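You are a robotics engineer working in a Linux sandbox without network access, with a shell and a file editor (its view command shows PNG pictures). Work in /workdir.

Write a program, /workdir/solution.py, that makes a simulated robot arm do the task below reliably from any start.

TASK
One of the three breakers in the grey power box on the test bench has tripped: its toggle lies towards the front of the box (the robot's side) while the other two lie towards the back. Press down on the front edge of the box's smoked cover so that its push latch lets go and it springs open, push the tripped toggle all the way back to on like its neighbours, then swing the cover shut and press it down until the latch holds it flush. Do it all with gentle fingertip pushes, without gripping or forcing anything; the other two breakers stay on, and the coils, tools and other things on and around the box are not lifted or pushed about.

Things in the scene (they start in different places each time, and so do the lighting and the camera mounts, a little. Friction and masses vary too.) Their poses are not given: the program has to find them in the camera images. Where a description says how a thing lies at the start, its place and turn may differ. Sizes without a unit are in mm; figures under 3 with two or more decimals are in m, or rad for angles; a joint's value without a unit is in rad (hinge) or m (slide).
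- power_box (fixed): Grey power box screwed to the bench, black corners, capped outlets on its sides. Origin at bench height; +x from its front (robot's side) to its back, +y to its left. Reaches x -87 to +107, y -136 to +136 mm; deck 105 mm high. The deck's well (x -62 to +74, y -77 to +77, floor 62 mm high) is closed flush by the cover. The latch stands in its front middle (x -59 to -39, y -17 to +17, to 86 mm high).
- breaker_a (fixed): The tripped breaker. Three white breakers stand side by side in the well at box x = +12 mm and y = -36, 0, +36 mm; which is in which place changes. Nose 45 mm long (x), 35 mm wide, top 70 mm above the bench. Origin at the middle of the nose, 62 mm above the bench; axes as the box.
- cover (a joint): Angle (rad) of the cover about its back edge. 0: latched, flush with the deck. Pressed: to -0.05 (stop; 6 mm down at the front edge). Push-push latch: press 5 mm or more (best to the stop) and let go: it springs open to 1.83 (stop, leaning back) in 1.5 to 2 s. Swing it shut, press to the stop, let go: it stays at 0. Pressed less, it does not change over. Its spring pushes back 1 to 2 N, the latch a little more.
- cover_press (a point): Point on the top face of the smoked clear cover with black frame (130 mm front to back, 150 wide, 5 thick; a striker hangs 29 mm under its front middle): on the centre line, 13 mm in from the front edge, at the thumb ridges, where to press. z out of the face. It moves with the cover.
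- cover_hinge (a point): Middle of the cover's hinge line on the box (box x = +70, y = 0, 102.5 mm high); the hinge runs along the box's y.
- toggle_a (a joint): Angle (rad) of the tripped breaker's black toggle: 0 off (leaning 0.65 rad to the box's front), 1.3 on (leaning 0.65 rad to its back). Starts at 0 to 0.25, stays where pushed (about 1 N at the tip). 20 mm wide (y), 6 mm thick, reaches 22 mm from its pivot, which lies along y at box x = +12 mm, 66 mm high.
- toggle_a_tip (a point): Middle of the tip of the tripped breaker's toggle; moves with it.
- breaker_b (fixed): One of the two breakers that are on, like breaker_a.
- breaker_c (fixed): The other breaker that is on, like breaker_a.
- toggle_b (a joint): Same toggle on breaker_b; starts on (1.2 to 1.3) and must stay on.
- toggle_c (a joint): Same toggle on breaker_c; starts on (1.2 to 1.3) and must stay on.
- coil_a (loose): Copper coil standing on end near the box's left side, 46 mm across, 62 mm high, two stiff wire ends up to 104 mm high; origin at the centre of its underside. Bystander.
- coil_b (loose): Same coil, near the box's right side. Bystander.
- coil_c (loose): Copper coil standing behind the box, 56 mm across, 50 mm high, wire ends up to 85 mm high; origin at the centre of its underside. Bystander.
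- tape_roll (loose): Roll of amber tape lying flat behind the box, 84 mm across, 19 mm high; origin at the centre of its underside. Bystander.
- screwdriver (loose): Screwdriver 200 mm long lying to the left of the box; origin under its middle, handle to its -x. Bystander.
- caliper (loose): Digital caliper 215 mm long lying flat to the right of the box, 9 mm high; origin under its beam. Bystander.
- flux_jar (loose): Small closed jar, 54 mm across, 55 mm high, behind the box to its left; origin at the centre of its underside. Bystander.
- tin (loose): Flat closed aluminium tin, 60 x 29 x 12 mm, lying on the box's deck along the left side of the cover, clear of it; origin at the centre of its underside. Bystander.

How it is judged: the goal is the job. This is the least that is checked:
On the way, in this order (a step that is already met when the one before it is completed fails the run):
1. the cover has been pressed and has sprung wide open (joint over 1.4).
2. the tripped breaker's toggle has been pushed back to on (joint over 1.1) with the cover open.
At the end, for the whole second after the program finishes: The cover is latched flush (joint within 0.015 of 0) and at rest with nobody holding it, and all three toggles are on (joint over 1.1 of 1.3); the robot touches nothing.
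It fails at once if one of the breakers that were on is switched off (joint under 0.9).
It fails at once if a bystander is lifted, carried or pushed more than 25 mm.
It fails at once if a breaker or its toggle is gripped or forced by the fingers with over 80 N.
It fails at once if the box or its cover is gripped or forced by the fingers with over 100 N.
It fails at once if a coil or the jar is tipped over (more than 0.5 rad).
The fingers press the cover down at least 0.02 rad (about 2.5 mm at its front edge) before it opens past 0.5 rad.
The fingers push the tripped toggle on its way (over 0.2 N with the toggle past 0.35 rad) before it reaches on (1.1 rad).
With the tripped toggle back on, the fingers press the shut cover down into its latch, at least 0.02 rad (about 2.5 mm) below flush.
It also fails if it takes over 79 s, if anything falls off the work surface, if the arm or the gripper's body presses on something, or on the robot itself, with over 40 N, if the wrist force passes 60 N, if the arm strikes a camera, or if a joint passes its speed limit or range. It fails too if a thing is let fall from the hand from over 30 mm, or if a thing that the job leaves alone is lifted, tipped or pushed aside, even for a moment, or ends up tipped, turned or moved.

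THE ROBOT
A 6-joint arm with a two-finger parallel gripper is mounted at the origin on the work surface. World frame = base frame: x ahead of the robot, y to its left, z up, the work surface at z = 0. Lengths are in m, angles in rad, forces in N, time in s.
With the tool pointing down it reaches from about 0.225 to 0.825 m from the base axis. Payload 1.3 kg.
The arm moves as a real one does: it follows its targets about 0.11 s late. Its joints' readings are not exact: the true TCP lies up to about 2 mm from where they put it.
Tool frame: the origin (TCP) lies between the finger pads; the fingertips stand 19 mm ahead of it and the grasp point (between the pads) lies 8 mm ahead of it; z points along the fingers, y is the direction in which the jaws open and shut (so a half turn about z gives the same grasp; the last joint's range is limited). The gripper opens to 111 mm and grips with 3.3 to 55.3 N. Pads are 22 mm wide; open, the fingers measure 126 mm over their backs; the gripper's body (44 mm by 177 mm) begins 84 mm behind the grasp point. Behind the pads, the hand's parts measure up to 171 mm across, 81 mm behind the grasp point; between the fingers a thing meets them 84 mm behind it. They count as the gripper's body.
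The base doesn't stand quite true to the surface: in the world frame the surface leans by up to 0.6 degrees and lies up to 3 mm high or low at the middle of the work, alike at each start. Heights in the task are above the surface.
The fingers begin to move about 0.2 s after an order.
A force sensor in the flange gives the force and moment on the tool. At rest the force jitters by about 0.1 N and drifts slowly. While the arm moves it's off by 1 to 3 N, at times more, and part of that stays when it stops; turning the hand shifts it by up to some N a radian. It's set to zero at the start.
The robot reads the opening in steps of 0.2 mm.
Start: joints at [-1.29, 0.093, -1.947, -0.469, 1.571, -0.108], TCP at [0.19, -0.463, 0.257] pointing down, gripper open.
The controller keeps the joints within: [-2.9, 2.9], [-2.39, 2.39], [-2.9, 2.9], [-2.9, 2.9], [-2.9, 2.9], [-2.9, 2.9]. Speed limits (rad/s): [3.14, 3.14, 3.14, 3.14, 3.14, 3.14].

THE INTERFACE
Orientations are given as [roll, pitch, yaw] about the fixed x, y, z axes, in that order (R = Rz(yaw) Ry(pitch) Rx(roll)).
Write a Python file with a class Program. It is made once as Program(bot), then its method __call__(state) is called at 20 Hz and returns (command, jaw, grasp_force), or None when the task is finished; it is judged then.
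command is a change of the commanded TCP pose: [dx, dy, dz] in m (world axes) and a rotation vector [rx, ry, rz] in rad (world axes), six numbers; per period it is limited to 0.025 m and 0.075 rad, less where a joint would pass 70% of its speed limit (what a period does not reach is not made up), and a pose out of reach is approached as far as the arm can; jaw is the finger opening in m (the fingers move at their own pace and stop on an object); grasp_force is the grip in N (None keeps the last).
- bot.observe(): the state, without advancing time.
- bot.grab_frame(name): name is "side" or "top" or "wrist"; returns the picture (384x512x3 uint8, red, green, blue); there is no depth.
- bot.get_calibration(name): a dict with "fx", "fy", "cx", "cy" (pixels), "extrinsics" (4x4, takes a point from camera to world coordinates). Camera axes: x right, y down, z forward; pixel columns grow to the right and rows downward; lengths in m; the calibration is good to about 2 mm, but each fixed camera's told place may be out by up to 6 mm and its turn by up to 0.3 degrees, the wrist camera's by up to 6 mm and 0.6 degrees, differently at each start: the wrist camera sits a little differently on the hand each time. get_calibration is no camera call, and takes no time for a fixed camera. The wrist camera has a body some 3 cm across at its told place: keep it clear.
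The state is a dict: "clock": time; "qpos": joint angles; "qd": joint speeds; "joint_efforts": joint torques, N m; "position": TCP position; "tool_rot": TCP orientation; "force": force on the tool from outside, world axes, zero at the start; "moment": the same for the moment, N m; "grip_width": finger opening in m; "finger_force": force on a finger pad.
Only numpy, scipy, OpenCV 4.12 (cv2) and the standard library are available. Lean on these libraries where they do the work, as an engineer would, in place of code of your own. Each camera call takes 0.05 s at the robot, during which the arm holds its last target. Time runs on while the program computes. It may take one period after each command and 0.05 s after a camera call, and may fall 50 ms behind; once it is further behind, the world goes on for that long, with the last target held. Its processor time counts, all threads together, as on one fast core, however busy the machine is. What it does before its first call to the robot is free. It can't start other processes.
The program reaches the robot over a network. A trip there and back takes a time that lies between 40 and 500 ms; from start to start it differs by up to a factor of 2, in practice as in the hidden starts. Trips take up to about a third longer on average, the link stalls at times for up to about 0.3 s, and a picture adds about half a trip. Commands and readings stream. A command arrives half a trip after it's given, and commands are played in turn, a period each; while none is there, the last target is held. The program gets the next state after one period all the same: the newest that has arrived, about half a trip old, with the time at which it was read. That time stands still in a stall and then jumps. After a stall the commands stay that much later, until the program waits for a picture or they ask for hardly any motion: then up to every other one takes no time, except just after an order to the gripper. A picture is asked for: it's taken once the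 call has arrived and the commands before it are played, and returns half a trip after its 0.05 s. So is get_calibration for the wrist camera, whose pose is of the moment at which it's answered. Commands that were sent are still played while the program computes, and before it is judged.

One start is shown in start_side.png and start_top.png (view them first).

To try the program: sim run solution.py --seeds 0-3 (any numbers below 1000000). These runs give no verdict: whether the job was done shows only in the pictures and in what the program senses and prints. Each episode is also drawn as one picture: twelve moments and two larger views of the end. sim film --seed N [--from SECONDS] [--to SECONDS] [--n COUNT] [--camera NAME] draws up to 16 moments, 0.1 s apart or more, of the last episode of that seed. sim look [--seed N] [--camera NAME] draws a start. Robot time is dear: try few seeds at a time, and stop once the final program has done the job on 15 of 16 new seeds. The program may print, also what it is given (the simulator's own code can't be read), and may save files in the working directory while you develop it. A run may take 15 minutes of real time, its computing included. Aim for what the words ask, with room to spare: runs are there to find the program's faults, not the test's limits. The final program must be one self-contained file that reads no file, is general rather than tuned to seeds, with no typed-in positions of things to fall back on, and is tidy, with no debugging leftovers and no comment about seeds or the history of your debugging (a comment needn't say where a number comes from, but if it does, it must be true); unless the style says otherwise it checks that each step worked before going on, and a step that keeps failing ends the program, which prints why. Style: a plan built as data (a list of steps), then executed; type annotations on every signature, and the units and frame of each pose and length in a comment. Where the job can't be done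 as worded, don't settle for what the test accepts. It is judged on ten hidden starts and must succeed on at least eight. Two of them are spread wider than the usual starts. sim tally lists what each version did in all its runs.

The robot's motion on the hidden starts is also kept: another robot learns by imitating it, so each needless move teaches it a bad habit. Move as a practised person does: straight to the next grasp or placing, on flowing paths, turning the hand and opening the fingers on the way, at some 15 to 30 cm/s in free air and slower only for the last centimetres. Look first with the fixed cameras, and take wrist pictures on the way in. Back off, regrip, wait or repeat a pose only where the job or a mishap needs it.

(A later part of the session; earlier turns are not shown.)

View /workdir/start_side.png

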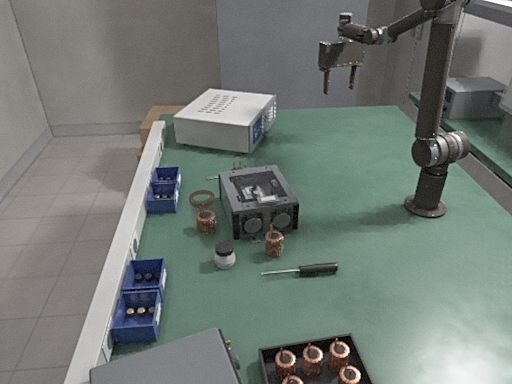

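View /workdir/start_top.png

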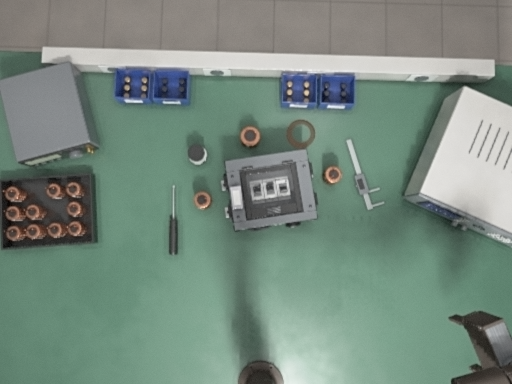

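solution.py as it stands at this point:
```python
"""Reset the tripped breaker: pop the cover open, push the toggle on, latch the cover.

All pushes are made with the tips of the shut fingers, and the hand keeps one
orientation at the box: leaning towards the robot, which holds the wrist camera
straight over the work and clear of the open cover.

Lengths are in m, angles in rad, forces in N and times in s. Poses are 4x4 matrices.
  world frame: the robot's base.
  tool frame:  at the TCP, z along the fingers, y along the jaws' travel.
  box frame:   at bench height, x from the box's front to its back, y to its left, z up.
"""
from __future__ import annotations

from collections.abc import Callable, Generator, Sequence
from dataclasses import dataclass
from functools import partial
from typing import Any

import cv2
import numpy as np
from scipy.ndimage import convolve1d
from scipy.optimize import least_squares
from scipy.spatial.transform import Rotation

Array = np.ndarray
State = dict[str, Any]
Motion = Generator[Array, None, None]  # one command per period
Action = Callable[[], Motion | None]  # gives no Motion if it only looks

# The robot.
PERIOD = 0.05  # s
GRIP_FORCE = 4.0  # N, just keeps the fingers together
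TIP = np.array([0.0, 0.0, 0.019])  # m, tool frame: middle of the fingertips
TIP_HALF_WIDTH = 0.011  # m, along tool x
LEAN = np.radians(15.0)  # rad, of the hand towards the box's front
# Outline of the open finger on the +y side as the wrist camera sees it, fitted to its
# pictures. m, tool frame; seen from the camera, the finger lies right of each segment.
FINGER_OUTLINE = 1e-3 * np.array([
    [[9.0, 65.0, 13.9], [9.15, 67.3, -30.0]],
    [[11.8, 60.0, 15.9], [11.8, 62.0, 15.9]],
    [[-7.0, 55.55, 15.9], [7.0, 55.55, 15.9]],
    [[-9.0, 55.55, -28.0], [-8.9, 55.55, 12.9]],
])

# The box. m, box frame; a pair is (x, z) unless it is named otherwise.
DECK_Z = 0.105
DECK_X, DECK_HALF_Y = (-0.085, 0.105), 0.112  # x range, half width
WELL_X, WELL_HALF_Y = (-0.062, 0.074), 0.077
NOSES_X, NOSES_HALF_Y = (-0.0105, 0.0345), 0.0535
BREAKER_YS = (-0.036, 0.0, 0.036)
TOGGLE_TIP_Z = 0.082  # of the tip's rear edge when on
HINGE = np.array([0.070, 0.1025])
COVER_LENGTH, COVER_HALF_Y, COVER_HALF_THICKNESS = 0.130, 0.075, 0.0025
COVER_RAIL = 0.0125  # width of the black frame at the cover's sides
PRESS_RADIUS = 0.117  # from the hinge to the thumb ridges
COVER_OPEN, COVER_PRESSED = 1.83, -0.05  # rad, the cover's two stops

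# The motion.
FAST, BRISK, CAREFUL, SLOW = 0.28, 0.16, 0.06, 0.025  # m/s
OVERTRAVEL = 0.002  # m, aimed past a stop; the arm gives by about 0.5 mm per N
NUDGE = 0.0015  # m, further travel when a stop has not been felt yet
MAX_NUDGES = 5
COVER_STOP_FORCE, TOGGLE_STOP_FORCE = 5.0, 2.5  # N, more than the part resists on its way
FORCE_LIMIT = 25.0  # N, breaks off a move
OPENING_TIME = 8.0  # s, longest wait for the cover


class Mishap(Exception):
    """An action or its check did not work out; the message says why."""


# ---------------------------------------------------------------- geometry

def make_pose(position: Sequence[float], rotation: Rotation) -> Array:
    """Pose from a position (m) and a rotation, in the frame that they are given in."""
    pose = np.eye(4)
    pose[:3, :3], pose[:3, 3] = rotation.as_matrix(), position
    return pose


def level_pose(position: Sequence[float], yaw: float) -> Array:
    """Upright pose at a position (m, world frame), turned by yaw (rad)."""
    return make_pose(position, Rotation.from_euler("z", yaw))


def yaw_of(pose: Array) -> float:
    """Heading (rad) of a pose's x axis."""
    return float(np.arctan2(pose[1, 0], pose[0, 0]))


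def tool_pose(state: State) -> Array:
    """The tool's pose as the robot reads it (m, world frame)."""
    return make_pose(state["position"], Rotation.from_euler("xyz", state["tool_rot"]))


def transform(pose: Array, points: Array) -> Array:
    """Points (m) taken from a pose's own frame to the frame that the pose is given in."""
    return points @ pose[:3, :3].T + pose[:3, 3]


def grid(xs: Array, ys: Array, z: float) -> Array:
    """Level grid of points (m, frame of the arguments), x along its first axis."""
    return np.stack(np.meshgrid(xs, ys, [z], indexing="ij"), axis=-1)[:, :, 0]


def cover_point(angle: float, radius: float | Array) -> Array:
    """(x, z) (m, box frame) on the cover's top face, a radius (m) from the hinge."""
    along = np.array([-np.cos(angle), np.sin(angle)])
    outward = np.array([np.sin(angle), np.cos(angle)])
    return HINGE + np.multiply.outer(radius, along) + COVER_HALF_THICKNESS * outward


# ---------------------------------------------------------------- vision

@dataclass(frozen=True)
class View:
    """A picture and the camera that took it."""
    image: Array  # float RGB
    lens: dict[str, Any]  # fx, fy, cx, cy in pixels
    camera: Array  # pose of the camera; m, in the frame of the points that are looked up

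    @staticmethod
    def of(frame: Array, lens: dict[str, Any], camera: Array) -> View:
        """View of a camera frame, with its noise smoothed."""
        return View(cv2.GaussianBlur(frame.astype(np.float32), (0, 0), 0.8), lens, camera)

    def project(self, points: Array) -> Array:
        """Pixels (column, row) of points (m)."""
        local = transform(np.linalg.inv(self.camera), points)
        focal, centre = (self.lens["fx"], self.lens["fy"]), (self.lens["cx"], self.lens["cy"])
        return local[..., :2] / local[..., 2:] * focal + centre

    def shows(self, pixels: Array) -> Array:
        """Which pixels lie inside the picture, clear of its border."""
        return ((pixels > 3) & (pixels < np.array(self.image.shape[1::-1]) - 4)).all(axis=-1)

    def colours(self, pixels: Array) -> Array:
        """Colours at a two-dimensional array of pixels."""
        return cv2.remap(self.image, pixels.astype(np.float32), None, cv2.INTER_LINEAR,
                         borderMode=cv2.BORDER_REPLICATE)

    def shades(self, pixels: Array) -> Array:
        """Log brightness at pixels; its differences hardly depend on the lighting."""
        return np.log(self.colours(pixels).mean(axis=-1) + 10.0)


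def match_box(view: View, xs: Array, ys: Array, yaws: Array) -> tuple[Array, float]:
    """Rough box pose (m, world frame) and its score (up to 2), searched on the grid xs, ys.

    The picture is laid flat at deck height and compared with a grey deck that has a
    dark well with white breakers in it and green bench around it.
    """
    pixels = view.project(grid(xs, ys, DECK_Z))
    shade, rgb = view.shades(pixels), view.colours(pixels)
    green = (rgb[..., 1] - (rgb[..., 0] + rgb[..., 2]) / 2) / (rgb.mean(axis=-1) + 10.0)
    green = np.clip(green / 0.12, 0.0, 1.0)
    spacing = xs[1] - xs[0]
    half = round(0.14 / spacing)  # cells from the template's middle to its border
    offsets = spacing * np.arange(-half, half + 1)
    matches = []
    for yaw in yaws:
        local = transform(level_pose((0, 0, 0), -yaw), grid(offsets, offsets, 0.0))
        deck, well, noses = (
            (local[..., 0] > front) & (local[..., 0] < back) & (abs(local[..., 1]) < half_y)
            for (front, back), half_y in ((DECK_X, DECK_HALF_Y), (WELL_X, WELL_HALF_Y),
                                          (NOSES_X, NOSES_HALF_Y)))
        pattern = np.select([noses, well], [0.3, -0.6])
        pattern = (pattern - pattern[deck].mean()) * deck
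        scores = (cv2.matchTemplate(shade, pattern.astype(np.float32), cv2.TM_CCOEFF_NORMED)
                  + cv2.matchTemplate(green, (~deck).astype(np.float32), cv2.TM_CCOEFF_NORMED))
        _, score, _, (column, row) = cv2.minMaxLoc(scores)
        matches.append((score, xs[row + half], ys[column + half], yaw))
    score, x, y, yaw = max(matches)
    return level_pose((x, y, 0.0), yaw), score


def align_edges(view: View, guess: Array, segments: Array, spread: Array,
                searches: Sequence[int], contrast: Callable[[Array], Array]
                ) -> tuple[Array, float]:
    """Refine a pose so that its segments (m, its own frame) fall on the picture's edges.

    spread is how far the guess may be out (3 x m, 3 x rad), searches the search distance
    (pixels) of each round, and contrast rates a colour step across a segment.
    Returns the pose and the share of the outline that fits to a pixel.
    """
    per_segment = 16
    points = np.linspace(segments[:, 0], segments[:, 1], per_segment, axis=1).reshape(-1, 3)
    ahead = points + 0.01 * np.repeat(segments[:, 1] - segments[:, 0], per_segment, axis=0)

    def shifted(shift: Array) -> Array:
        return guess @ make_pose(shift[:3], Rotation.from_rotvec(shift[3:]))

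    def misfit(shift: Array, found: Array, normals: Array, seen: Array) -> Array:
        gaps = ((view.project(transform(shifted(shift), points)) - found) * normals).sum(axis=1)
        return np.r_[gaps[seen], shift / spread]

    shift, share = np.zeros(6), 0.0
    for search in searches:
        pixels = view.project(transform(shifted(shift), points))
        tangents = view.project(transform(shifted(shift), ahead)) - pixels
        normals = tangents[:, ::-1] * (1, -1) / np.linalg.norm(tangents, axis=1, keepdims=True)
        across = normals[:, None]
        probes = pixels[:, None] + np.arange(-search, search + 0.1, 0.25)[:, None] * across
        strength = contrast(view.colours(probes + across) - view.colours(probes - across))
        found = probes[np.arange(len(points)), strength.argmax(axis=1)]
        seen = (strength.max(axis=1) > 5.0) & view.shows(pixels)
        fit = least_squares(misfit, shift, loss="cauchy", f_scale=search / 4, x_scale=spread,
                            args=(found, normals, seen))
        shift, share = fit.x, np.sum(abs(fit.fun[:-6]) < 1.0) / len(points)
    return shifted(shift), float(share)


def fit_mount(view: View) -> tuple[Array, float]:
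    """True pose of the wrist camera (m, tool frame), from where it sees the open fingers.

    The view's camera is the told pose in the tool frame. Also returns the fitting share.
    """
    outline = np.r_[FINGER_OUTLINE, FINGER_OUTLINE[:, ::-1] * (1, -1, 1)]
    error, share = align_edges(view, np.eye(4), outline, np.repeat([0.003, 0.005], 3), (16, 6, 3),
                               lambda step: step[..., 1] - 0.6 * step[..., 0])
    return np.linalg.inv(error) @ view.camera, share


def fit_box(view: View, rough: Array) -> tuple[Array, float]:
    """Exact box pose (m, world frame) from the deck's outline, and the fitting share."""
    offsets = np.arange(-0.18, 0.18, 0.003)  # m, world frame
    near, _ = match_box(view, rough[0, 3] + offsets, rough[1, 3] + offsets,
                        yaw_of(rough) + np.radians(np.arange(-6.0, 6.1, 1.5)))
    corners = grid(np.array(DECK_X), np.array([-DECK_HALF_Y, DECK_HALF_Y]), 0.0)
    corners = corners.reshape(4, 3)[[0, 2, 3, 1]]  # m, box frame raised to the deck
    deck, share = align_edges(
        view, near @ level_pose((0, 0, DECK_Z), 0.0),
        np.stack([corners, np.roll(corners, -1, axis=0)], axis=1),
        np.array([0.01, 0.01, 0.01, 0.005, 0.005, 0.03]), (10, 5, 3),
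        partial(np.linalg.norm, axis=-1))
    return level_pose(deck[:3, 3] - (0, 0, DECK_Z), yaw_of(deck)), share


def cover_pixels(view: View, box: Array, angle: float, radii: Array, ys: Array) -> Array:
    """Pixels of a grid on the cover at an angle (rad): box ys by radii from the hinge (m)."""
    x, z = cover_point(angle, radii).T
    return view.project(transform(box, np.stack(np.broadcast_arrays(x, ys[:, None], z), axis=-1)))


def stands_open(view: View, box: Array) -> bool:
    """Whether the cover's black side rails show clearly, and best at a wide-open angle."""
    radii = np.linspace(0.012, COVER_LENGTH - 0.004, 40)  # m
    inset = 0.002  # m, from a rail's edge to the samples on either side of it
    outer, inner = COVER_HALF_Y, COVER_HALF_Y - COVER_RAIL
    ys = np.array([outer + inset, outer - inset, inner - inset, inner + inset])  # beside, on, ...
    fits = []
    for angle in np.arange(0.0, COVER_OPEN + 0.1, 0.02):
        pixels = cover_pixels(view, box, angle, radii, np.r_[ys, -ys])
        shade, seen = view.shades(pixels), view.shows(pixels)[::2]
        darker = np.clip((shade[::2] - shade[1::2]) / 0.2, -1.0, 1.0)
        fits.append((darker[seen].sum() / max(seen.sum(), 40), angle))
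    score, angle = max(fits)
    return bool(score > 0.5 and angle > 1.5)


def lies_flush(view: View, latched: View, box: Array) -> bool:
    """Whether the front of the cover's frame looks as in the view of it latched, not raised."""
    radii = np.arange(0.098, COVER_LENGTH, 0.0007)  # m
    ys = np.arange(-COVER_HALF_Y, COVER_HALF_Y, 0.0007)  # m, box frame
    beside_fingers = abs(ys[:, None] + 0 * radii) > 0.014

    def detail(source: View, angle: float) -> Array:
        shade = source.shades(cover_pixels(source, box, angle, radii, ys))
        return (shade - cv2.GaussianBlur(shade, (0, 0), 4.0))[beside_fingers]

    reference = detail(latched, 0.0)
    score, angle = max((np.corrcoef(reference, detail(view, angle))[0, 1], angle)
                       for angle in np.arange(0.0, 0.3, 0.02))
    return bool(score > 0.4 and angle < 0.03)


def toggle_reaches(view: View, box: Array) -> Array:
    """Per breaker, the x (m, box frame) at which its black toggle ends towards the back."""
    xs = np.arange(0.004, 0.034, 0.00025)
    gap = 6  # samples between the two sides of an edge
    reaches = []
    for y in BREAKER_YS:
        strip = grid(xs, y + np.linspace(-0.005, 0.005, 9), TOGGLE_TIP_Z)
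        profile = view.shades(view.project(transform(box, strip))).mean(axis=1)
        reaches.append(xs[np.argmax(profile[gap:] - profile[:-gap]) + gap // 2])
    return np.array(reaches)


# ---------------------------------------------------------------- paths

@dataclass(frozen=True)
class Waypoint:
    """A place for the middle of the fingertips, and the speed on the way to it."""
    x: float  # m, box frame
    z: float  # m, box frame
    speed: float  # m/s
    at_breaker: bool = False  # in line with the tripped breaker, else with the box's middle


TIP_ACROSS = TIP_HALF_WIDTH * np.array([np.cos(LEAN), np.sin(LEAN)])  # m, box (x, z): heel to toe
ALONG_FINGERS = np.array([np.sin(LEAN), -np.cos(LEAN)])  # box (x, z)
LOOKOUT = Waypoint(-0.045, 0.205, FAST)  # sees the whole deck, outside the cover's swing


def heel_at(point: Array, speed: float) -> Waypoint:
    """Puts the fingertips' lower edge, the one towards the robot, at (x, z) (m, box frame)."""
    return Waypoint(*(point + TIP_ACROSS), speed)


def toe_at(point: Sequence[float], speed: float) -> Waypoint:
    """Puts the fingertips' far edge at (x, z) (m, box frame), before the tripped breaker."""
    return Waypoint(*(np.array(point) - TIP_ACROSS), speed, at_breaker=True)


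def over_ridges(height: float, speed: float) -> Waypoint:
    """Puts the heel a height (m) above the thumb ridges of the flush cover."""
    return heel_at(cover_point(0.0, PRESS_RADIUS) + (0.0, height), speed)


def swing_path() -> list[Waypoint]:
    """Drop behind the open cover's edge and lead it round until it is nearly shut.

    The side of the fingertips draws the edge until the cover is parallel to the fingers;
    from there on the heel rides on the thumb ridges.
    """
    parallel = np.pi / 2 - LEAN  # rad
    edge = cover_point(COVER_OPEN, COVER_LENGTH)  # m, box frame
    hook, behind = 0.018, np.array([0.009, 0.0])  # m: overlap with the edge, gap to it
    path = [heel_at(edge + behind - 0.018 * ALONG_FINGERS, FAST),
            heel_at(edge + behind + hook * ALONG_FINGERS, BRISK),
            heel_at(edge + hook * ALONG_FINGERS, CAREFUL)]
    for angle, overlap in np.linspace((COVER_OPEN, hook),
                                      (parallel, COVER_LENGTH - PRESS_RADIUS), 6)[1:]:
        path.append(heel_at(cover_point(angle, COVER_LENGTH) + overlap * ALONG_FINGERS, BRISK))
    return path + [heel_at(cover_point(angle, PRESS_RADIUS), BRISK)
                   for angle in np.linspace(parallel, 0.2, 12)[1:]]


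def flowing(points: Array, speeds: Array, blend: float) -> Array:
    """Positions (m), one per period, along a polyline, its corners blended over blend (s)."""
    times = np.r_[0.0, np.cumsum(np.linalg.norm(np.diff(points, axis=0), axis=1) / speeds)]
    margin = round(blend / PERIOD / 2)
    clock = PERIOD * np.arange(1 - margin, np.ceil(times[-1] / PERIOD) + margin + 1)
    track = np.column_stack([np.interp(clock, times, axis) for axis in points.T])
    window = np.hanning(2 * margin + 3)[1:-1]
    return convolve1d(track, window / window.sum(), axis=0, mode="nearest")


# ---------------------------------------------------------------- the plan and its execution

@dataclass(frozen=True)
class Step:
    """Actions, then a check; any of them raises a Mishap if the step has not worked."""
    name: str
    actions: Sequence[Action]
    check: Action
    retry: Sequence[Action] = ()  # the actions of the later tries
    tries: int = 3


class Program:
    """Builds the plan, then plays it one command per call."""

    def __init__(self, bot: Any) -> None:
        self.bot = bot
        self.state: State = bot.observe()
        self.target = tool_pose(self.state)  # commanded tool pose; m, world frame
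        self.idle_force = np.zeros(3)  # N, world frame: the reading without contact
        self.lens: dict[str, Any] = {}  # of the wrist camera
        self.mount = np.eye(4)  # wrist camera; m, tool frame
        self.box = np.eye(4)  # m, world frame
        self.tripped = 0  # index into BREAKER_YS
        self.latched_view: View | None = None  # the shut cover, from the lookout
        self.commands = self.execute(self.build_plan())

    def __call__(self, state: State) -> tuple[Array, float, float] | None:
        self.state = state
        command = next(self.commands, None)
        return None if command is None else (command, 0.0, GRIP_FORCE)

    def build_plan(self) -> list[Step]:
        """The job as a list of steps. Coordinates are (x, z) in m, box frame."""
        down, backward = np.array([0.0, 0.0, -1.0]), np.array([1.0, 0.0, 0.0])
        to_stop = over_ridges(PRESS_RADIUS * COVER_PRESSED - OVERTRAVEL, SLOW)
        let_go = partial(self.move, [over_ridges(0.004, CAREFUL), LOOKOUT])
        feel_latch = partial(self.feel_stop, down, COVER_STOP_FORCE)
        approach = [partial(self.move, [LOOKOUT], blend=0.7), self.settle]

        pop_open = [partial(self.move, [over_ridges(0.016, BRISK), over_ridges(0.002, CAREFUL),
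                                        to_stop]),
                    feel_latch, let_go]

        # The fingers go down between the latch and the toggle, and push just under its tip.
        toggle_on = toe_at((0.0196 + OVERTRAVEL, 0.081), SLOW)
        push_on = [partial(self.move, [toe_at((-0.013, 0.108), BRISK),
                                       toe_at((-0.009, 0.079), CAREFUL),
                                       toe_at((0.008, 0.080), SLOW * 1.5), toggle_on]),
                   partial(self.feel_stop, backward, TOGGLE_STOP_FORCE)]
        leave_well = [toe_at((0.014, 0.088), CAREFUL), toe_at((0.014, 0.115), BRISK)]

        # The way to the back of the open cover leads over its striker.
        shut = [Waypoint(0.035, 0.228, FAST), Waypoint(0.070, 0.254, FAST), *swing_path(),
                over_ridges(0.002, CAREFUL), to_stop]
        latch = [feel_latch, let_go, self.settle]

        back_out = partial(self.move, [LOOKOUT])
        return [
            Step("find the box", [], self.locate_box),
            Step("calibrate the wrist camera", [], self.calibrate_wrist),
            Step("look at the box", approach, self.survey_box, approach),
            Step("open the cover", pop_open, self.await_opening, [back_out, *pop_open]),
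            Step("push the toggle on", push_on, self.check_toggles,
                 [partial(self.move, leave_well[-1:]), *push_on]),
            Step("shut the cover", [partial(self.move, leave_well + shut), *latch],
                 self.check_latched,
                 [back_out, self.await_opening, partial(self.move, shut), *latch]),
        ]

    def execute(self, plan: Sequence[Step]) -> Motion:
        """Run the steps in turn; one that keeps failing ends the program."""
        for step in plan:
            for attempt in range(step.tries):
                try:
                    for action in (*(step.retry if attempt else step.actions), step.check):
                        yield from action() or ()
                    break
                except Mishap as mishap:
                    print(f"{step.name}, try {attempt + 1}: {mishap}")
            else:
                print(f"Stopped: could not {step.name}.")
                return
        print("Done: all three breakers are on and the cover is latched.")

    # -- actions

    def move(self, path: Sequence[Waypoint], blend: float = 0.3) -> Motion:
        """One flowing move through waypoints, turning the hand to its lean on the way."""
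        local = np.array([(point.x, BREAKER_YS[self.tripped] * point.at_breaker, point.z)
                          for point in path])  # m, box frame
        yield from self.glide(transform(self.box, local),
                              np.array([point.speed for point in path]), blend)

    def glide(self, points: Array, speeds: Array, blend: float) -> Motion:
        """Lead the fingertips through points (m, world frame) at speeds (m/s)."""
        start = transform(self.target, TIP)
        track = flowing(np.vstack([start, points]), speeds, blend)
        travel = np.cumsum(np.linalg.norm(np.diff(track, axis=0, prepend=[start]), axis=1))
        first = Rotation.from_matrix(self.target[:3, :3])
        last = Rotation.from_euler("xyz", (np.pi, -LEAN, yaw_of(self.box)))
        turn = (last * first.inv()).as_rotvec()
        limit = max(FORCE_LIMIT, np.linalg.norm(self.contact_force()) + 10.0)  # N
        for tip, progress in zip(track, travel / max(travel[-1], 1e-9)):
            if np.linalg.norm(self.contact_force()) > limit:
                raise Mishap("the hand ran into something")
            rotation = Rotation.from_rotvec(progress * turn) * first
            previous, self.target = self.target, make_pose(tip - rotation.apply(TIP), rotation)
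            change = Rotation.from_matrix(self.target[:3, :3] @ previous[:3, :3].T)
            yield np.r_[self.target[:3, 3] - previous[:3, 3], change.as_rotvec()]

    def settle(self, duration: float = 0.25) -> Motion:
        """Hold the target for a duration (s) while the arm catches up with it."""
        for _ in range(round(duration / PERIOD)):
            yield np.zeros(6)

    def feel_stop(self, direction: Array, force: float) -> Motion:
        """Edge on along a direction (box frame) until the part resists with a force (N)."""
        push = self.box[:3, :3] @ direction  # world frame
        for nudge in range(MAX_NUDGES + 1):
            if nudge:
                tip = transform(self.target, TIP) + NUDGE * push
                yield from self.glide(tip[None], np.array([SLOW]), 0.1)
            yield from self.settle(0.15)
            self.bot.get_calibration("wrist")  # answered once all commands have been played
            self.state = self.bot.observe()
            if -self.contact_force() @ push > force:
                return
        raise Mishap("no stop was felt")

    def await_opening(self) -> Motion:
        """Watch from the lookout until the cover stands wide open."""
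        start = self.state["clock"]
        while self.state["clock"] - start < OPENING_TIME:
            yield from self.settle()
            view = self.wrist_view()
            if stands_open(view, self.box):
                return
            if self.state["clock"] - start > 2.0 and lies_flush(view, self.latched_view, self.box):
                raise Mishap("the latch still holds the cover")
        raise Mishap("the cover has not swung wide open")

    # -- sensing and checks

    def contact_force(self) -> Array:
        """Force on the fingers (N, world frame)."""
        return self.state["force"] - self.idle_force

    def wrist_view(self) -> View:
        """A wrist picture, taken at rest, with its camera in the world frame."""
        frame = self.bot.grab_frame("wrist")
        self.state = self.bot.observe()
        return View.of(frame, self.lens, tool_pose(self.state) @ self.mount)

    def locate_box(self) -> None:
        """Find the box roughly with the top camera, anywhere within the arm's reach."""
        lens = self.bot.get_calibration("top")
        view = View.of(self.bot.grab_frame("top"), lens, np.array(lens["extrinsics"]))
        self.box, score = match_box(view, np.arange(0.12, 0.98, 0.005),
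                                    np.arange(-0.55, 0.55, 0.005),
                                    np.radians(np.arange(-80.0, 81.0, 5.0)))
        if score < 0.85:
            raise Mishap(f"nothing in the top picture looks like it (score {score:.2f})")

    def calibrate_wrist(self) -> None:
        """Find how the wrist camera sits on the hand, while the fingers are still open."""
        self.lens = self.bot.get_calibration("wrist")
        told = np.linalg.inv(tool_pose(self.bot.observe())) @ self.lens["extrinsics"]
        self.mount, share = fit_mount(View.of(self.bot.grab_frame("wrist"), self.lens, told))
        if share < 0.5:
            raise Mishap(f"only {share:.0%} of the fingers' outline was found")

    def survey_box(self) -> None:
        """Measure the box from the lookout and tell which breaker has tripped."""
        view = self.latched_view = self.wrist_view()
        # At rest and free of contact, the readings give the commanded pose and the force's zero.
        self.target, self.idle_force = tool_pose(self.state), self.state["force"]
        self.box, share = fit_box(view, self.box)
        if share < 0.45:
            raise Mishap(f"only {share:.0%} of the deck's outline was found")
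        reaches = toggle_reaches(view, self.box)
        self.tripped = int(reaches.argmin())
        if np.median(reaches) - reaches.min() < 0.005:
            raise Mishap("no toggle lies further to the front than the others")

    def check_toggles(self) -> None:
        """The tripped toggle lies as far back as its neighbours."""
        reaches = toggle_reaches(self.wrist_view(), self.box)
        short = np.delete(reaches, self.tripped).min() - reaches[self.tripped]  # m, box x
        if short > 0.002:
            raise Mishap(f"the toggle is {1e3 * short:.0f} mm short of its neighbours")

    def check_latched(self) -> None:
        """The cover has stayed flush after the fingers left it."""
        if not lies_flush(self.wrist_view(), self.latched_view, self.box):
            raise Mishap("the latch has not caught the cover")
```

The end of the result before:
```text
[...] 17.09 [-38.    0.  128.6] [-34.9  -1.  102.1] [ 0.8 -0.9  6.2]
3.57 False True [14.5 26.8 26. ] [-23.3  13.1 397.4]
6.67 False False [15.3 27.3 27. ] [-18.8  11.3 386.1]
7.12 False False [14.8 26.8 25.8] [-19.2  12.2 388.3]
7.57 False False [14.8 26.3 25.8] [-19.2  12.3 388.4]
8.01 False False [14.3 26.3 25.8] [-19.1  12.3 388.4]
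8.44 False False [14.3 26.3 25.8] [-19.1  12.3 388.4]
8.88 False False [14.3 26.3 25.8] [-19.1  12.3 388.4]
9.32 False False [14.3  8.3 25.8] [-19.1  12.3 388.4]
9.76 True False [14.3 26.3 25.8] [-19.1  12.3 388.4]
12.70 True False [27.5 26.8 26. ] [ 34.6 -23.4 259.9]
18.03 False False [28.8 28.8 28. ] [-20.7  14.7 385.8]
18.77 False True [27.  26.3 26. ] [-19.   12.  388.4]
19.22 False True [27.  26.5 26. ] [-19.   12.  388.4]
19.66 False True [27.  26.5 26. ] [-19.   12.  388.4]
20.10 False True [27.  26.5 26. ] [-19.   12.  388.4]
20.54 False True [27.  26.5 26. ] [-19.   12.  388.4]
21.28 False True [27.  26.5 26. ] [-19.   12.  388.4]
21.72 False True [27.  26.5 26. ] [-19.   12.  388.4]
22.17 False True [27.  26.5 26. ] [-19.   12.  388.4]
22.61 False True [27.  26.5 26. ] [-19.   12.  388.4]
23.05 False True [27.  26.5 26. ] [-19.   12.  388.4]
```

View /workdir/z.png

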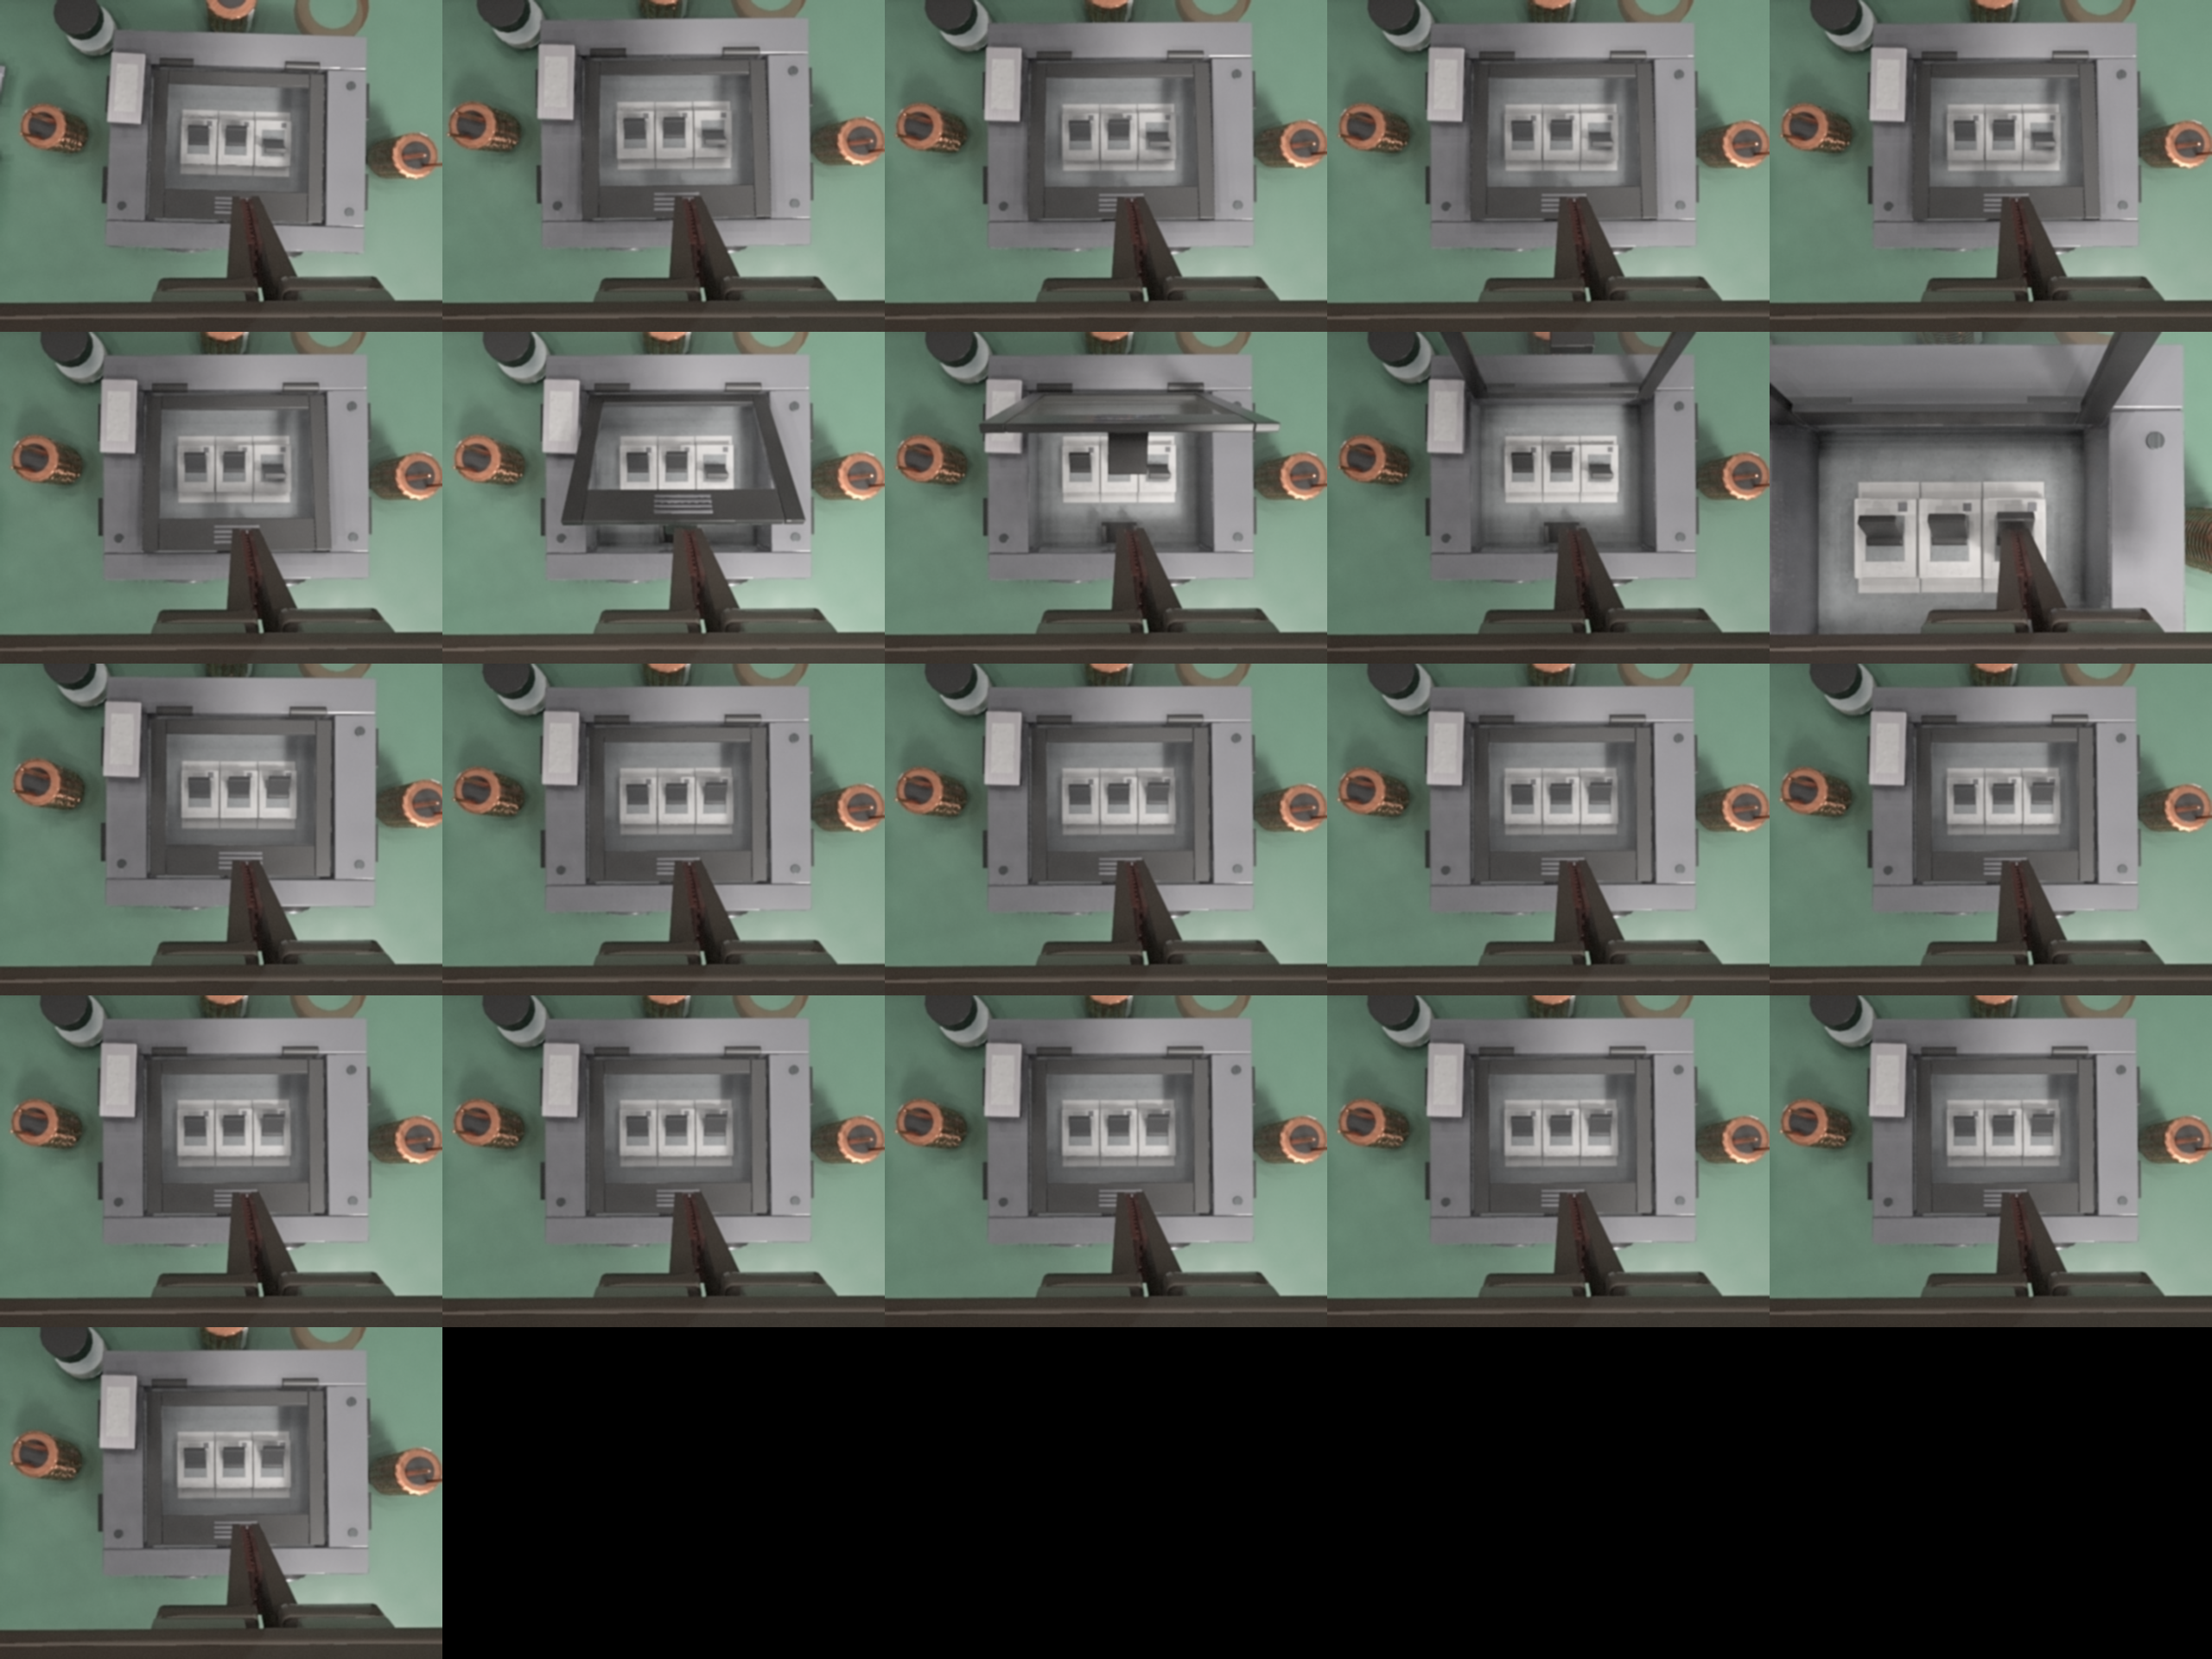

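```bash
cd /workdir; python - <<'E'
s=open('solution.py').read()
def rep(a,b):
    global s
    assert s.count(a)==1,a
    s=s.replace(a,b)
rep('''    def detail(source: View, angle: float) -> Array:
        shade = source.shades(cover_pixels(source, box, angle, radii, ys))''','''    def detail(source: View, pose: Array, angle: float) -> Array:
        shade = source.shades(cover_pixels(source, pose, angle, radii, ys))''')
rep('''    reference = detail(latched, 0.0)
    score, angle = max((np.corrcoef(reference, detail(view, angle))[0, 1], angle)''','''    reference = detail(latched, box, 0.0)
    refitted, _ = fit_box(view, box)  # the arm may still have been creeping for this picture
    score, angle = max((np.corrcoef(reference, detail(view, refitted, angle))[0, 1], angle)''')
rep('''OVERTRAVEL = 0.002  # m, aimed past a stop; the arm gives by about 0.5 mm per N
''','''OVERTRAVEL = 0.0025  # m, aimed past the cover's stop; the arm gives by about 0.5 mm per N
''')
rep('''COVER_STOP_FORCE, TOGGLE_STOP_FORCE = 5.0, 2.5  # N, more than the part resists on its way''','''COVER_STOP_FORCE, TOGGLE_STOP_FORCE = 5.0, 4.0  # N, more than each resists on its way''')
a=s.index('@dataclass(frozen=True)\nclass Step'); b=s.index('class Program')
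s=s[:a]+'''@dataclass(frozen=True)
class Step:
    """Actions, then a check that raises a Mishap unless the step has worked."""
    name: str
    actions: Sequence[Action]
    check: Action
    escape: Sequence[Action] = ()  # takes the hand clear if an action is broken off
    retry: Sequence[Action] = ()  # the actions of later tries, where they differ
    tries: int = 3


'''+s[b:]
a=s.index('    def build_plan'); b=s.index('    # -- actions')
s=s[:a]+'''    def build_plan(self) -> list[Step]:
        """The job as a list of steps. Coordinates are (x, z) in m, box frame."""
        down, backward = np.array([0.0, 0.0, -1.0]), np.array([1.0, 0.0, 0.0])  # box frame
        approach = [partial(self.move, [LOOKOUT], blend=0.7), partial(self.settle, 0.35)]
        back_out = partial(self.move, [LOOKOUT])

        # The same press both frees and latches the cover.
        press = [over_ridges(0.002, CAREFUL),
                 over_ridges(PRESS_RADIUS * COVER_PRESSED - OVERTRAVEL, SLOW)]
        feel_and_let_go = [partial(self.feel_stop, down, COVER_STOP_FORCE),
                           partial(self.move, [over_ridges(0.004, CAREFUL), LOOKOUT])]

        # The fingers go down between the latch and the toggle, and push just under its tip.
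        push = [toe_at((-0.014, 0.108), FREE), toe_at((-0.011, 0.079), CAREFUL),
                toe_at((0.010, 0.080), PUSHING), toe_at((0.020, 0.081), SLOW)]
        feel_toggle = partial(self.feel_stop, backward, TOGGLE_STOP_FORCE)
        leave_well = [toe_at((0.013, 0.088), CAREFUL), toe_at((0.011, 0.115), BRISK)]

        # The way to the back of the open cover leads over its striker.
        shut = [Waypoint(0.020, 0.228, FAST), Waypoint(0.062, 0.260, FAST), *swing_path(), *press]

        return [
            Step("find the box", [], self.locate_box),
            Step("calibrate the wrist camera", [], self.calibrate_wrist),
            Step("look at the box", approach, self.survey_box),
            Step("open the cover",
                 [partial(self.move, [over_ridges(0.018, FREE), *press]), *feel_and_let_go],
                 self.check_open, escape=[back_out]),
            Step("push the toggle on", [partial(self.move, push), feel_toggle],
                 self.check_toggles, escape=[partial(self.move, push[:1]), self.settle],
                 retry=[partial(self.move, leave_well[-1:] + push), feel_toggle]),
            Step("shut the cover", [partial(self.move, leave_well + shut), *feel_and_let_go],
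                 self.check_latched, escape=[back_out],
                 retry=[partial(self.move, shut), *feel_and_let_go]),
        ]

    def execute(self, plan: Sequence[Step]) -> Motion:
        """Run the steps in turn; one that keeps failing ends the program."""
        for step in plan:
            for attempt in range(step.tries):
                actions = step.retry if attempt and step.retry else step.actions
                if not (yield from self.perform(step.name, actions)):
                    yield from self.perform(step.name, step.escape)
                if (yield from self.perform(step.name, [step.check])):
                    break
            else:
                yield from self.perform(step.name, step.escape)
                print(f"Stopped: could not {step.name} in {step.tries} tries.")
                return
        print("Done: all three breakers are on and the cover is latched.")

    def perform(self, name: str, actions: Sequence[Action]) -> Generator[Array, None, bool]:
        """Play actions in turn; after a mishap, print it and return False."""
        try:
            for action in actions:
                yield from action() or ()
        except Mishap as mishap:
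            print(f"{name}: {mishap}")
            return False
        return True

'''+s[b:]
rep("FAST, BRISK, CAREFUL, SLOW = 0.28, 0.16, 0.06, 0.025  # m/s","FAST, FREE, BRISK = 0.28, 0.20, 0.16  # m/s, in free air and leading the cover\nCAREFUL, PUSHING, SLOW = 0.06, 0.04, 0.025  # m/s, on the last centimetres")
rep("yield from self.settle(0.15)","yield from self.settle(0.2)")
a=s.index('    def await_opening'); b=s.index('    # -- sensing')
s=s[:a]+'''    def watch_cover(self, patience: float) -> Generator[Array, None, str]:
        """Watch from the lookout until the cover is "open", or "latched" after patience (s).

        Once freed, the cover creeps up for some seconds before it swings.
        """
        yield from self.settle()
        start = self.state["clock"]
        while self.state["clock"] - start < OPENING_TIME:
            view = self.wrist_view()
            if stands_open(view, self.box):
                return "open"
            if (self.state["clock"] - start >= patience
                    and lies_flush(view, self.latched_view, self.box)):
                return "latched"
            yield from self.settle(0.1)
        return "neither latched nor wide open"

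'''+s[b:]
rep('''    def check_toggles''','''    def check_open(self) -> Motion:
        """The cover has sprung wide open."""
        cover = yield from self.watch_cover(patience=3.0)
        if cover != "open":
            raise Mishap(f"the cover is {cover}")

    def check_toggles''')
a=s.index('    def check_latched(')
s=s[:a]+'''    def check_latched(self) -> Motion:
        """The cover has stayed flush after the fingers left it."""
        cover = yield from self.watch_cover(patience=0.0)
        if cover != "latched":
            raise Mishap(f"the cover is {cover}")
'''
open('solution.py','w').write(s)
E
cat > t8.py <<'E'
import pickle,sys,glob
src=open('solution.py').read().replace("return bool(score > 0.5 and angle > 1.5)","return round(float(score),2),round(float(angle),2)").replace("return bool(score > 0.4 and angle < 0.03)","return round(float(score),2),round(float(angle),2)")
open('sol_s.py','w').write(src)
from sol_s import *
np.set_printoptions(precision=1,suppress=True,linewidth=200)
for f in sys.argv[1:]:
  log,views,box,tr=pickle.load(open(f,'rb')); print(f)
  V=[View(v[0].astype('f4')+.5,v[1],v[2]) for v in views]
  for v,w in zip(V,views): print('%.2f'%w[3]['clock'],stands_open(v,box),lies_flush(v,V[0],box),toggle_reaches(v,box)*1e3,round(fit_box(v,box)[1],2))
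E
python t8.py data/run_*
```

```text
data/run_495_8.pkl
3.57 (0.48, 0.16) (1.0, 0.0) [14.5 26.8 26. ] 0.75
6.67 (0.49, 0.24) (0.58, 0.08) [15.3 27.3 27. ] 0.8
7.12 (0.43, 0.22) (0.53, 0.1) [14.8 26.8 25.8] 0.75
7.57 (0.41, 0.26) (0.52, 0.1) [14.8 26.3 25.8] 0.72
8.01 (0.4, 0.24) (0.52, 0.1) [14.3 26.3 25.8] 0.72
8.44 (0.39, 0.26) (0.51, 0.12) [14.3 26.3 25.8] 0.72
8.88 (0.92, 0.62) (0.11, 0.26) [14.3 26.3 25.8] 0.72
9.32 (0.47, 0.04) (0.1, 0.0) [14.3  8.3 25.8] 0.72
9.76 (1.0, 1.68) (0.09, 0.0) [14.3 26.3 25.8] 0.67
12.70 (0.95, 1.78) (0.2, 0.14) [27.5 26.8 26. ] 0.27
18.03 (0.2, 0.18) (0.68, 0.0) [28.8 28.8 28. ] 0.7
18.77 (0.48, 0.16) (0.67, 0.0) [27.  26.3 26. ] 0.69
19.22 (0.48, 0.16) (0.68, 0.0) [27.  26.5 26. ] 0.69
19.66 (0.49, 0.16) (0.69, 0.0) [27.  26.5 26. ] 0.7
20.10 (0.49, 0.16) (0.69, 0.0) [27.  26.5 26. ] 0.7
20.54 (0.49, 0.16) (0.68, 0.0) [27.  26.5 26. ] 0.73
21.28 (0.49, 0.16) (0.67, 0.0) [27.  26.5 26. ] 0.67
21.72 (0.49, 0.16) (0.68, 0.0) [27.  26.5 26. ] 0.73
22.17 (0.49, 0.16) (0.68, 0.0) [27.  26.5 26. ] 0.73
22.61 (0.49, 0.16) (0.69, 0.0) [27.  26.5 26. ] 0.67
23.05 (0.48, 0.16) (0.69, 0.0) [27.  26.5 26. ] 0.69
data/run_529_-73.pkl
3.48 (0.35, 0.12) (1.0, 0.0) [25.5 25.5 14.5] 0.83
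6.56 (0.27, 0.22) (0.75, 0.1) [26.5 27.  15.5] 0.8
7.03 (0.28, 0.2) (0.74, 0.1) [25.  25.8 13.8] 0.86
7.58 (0.26, 0.22) (0.7, 0.14) [25.  25.3 14. ] 0.86
8.04 (0.65, 0.68) (0.03, 0.28) [25.  25.3 13.8] 0.86
8.51 (0.56, 0.06) (-0.05, 0.22) [24.5 25.3 13.8] 0.86
8.98 (0.98, 1.76) (-0.04, 0.2) [24.5 25.3 13.8] 0.8
11.97 (0.95, 1.66) (0.06, 0.0) [25.3 25.8 26.8] 0.22
17.37 (0.33, 0.16) (0.8, 0.0) [26.5 27.3 28. ] 0.81
```

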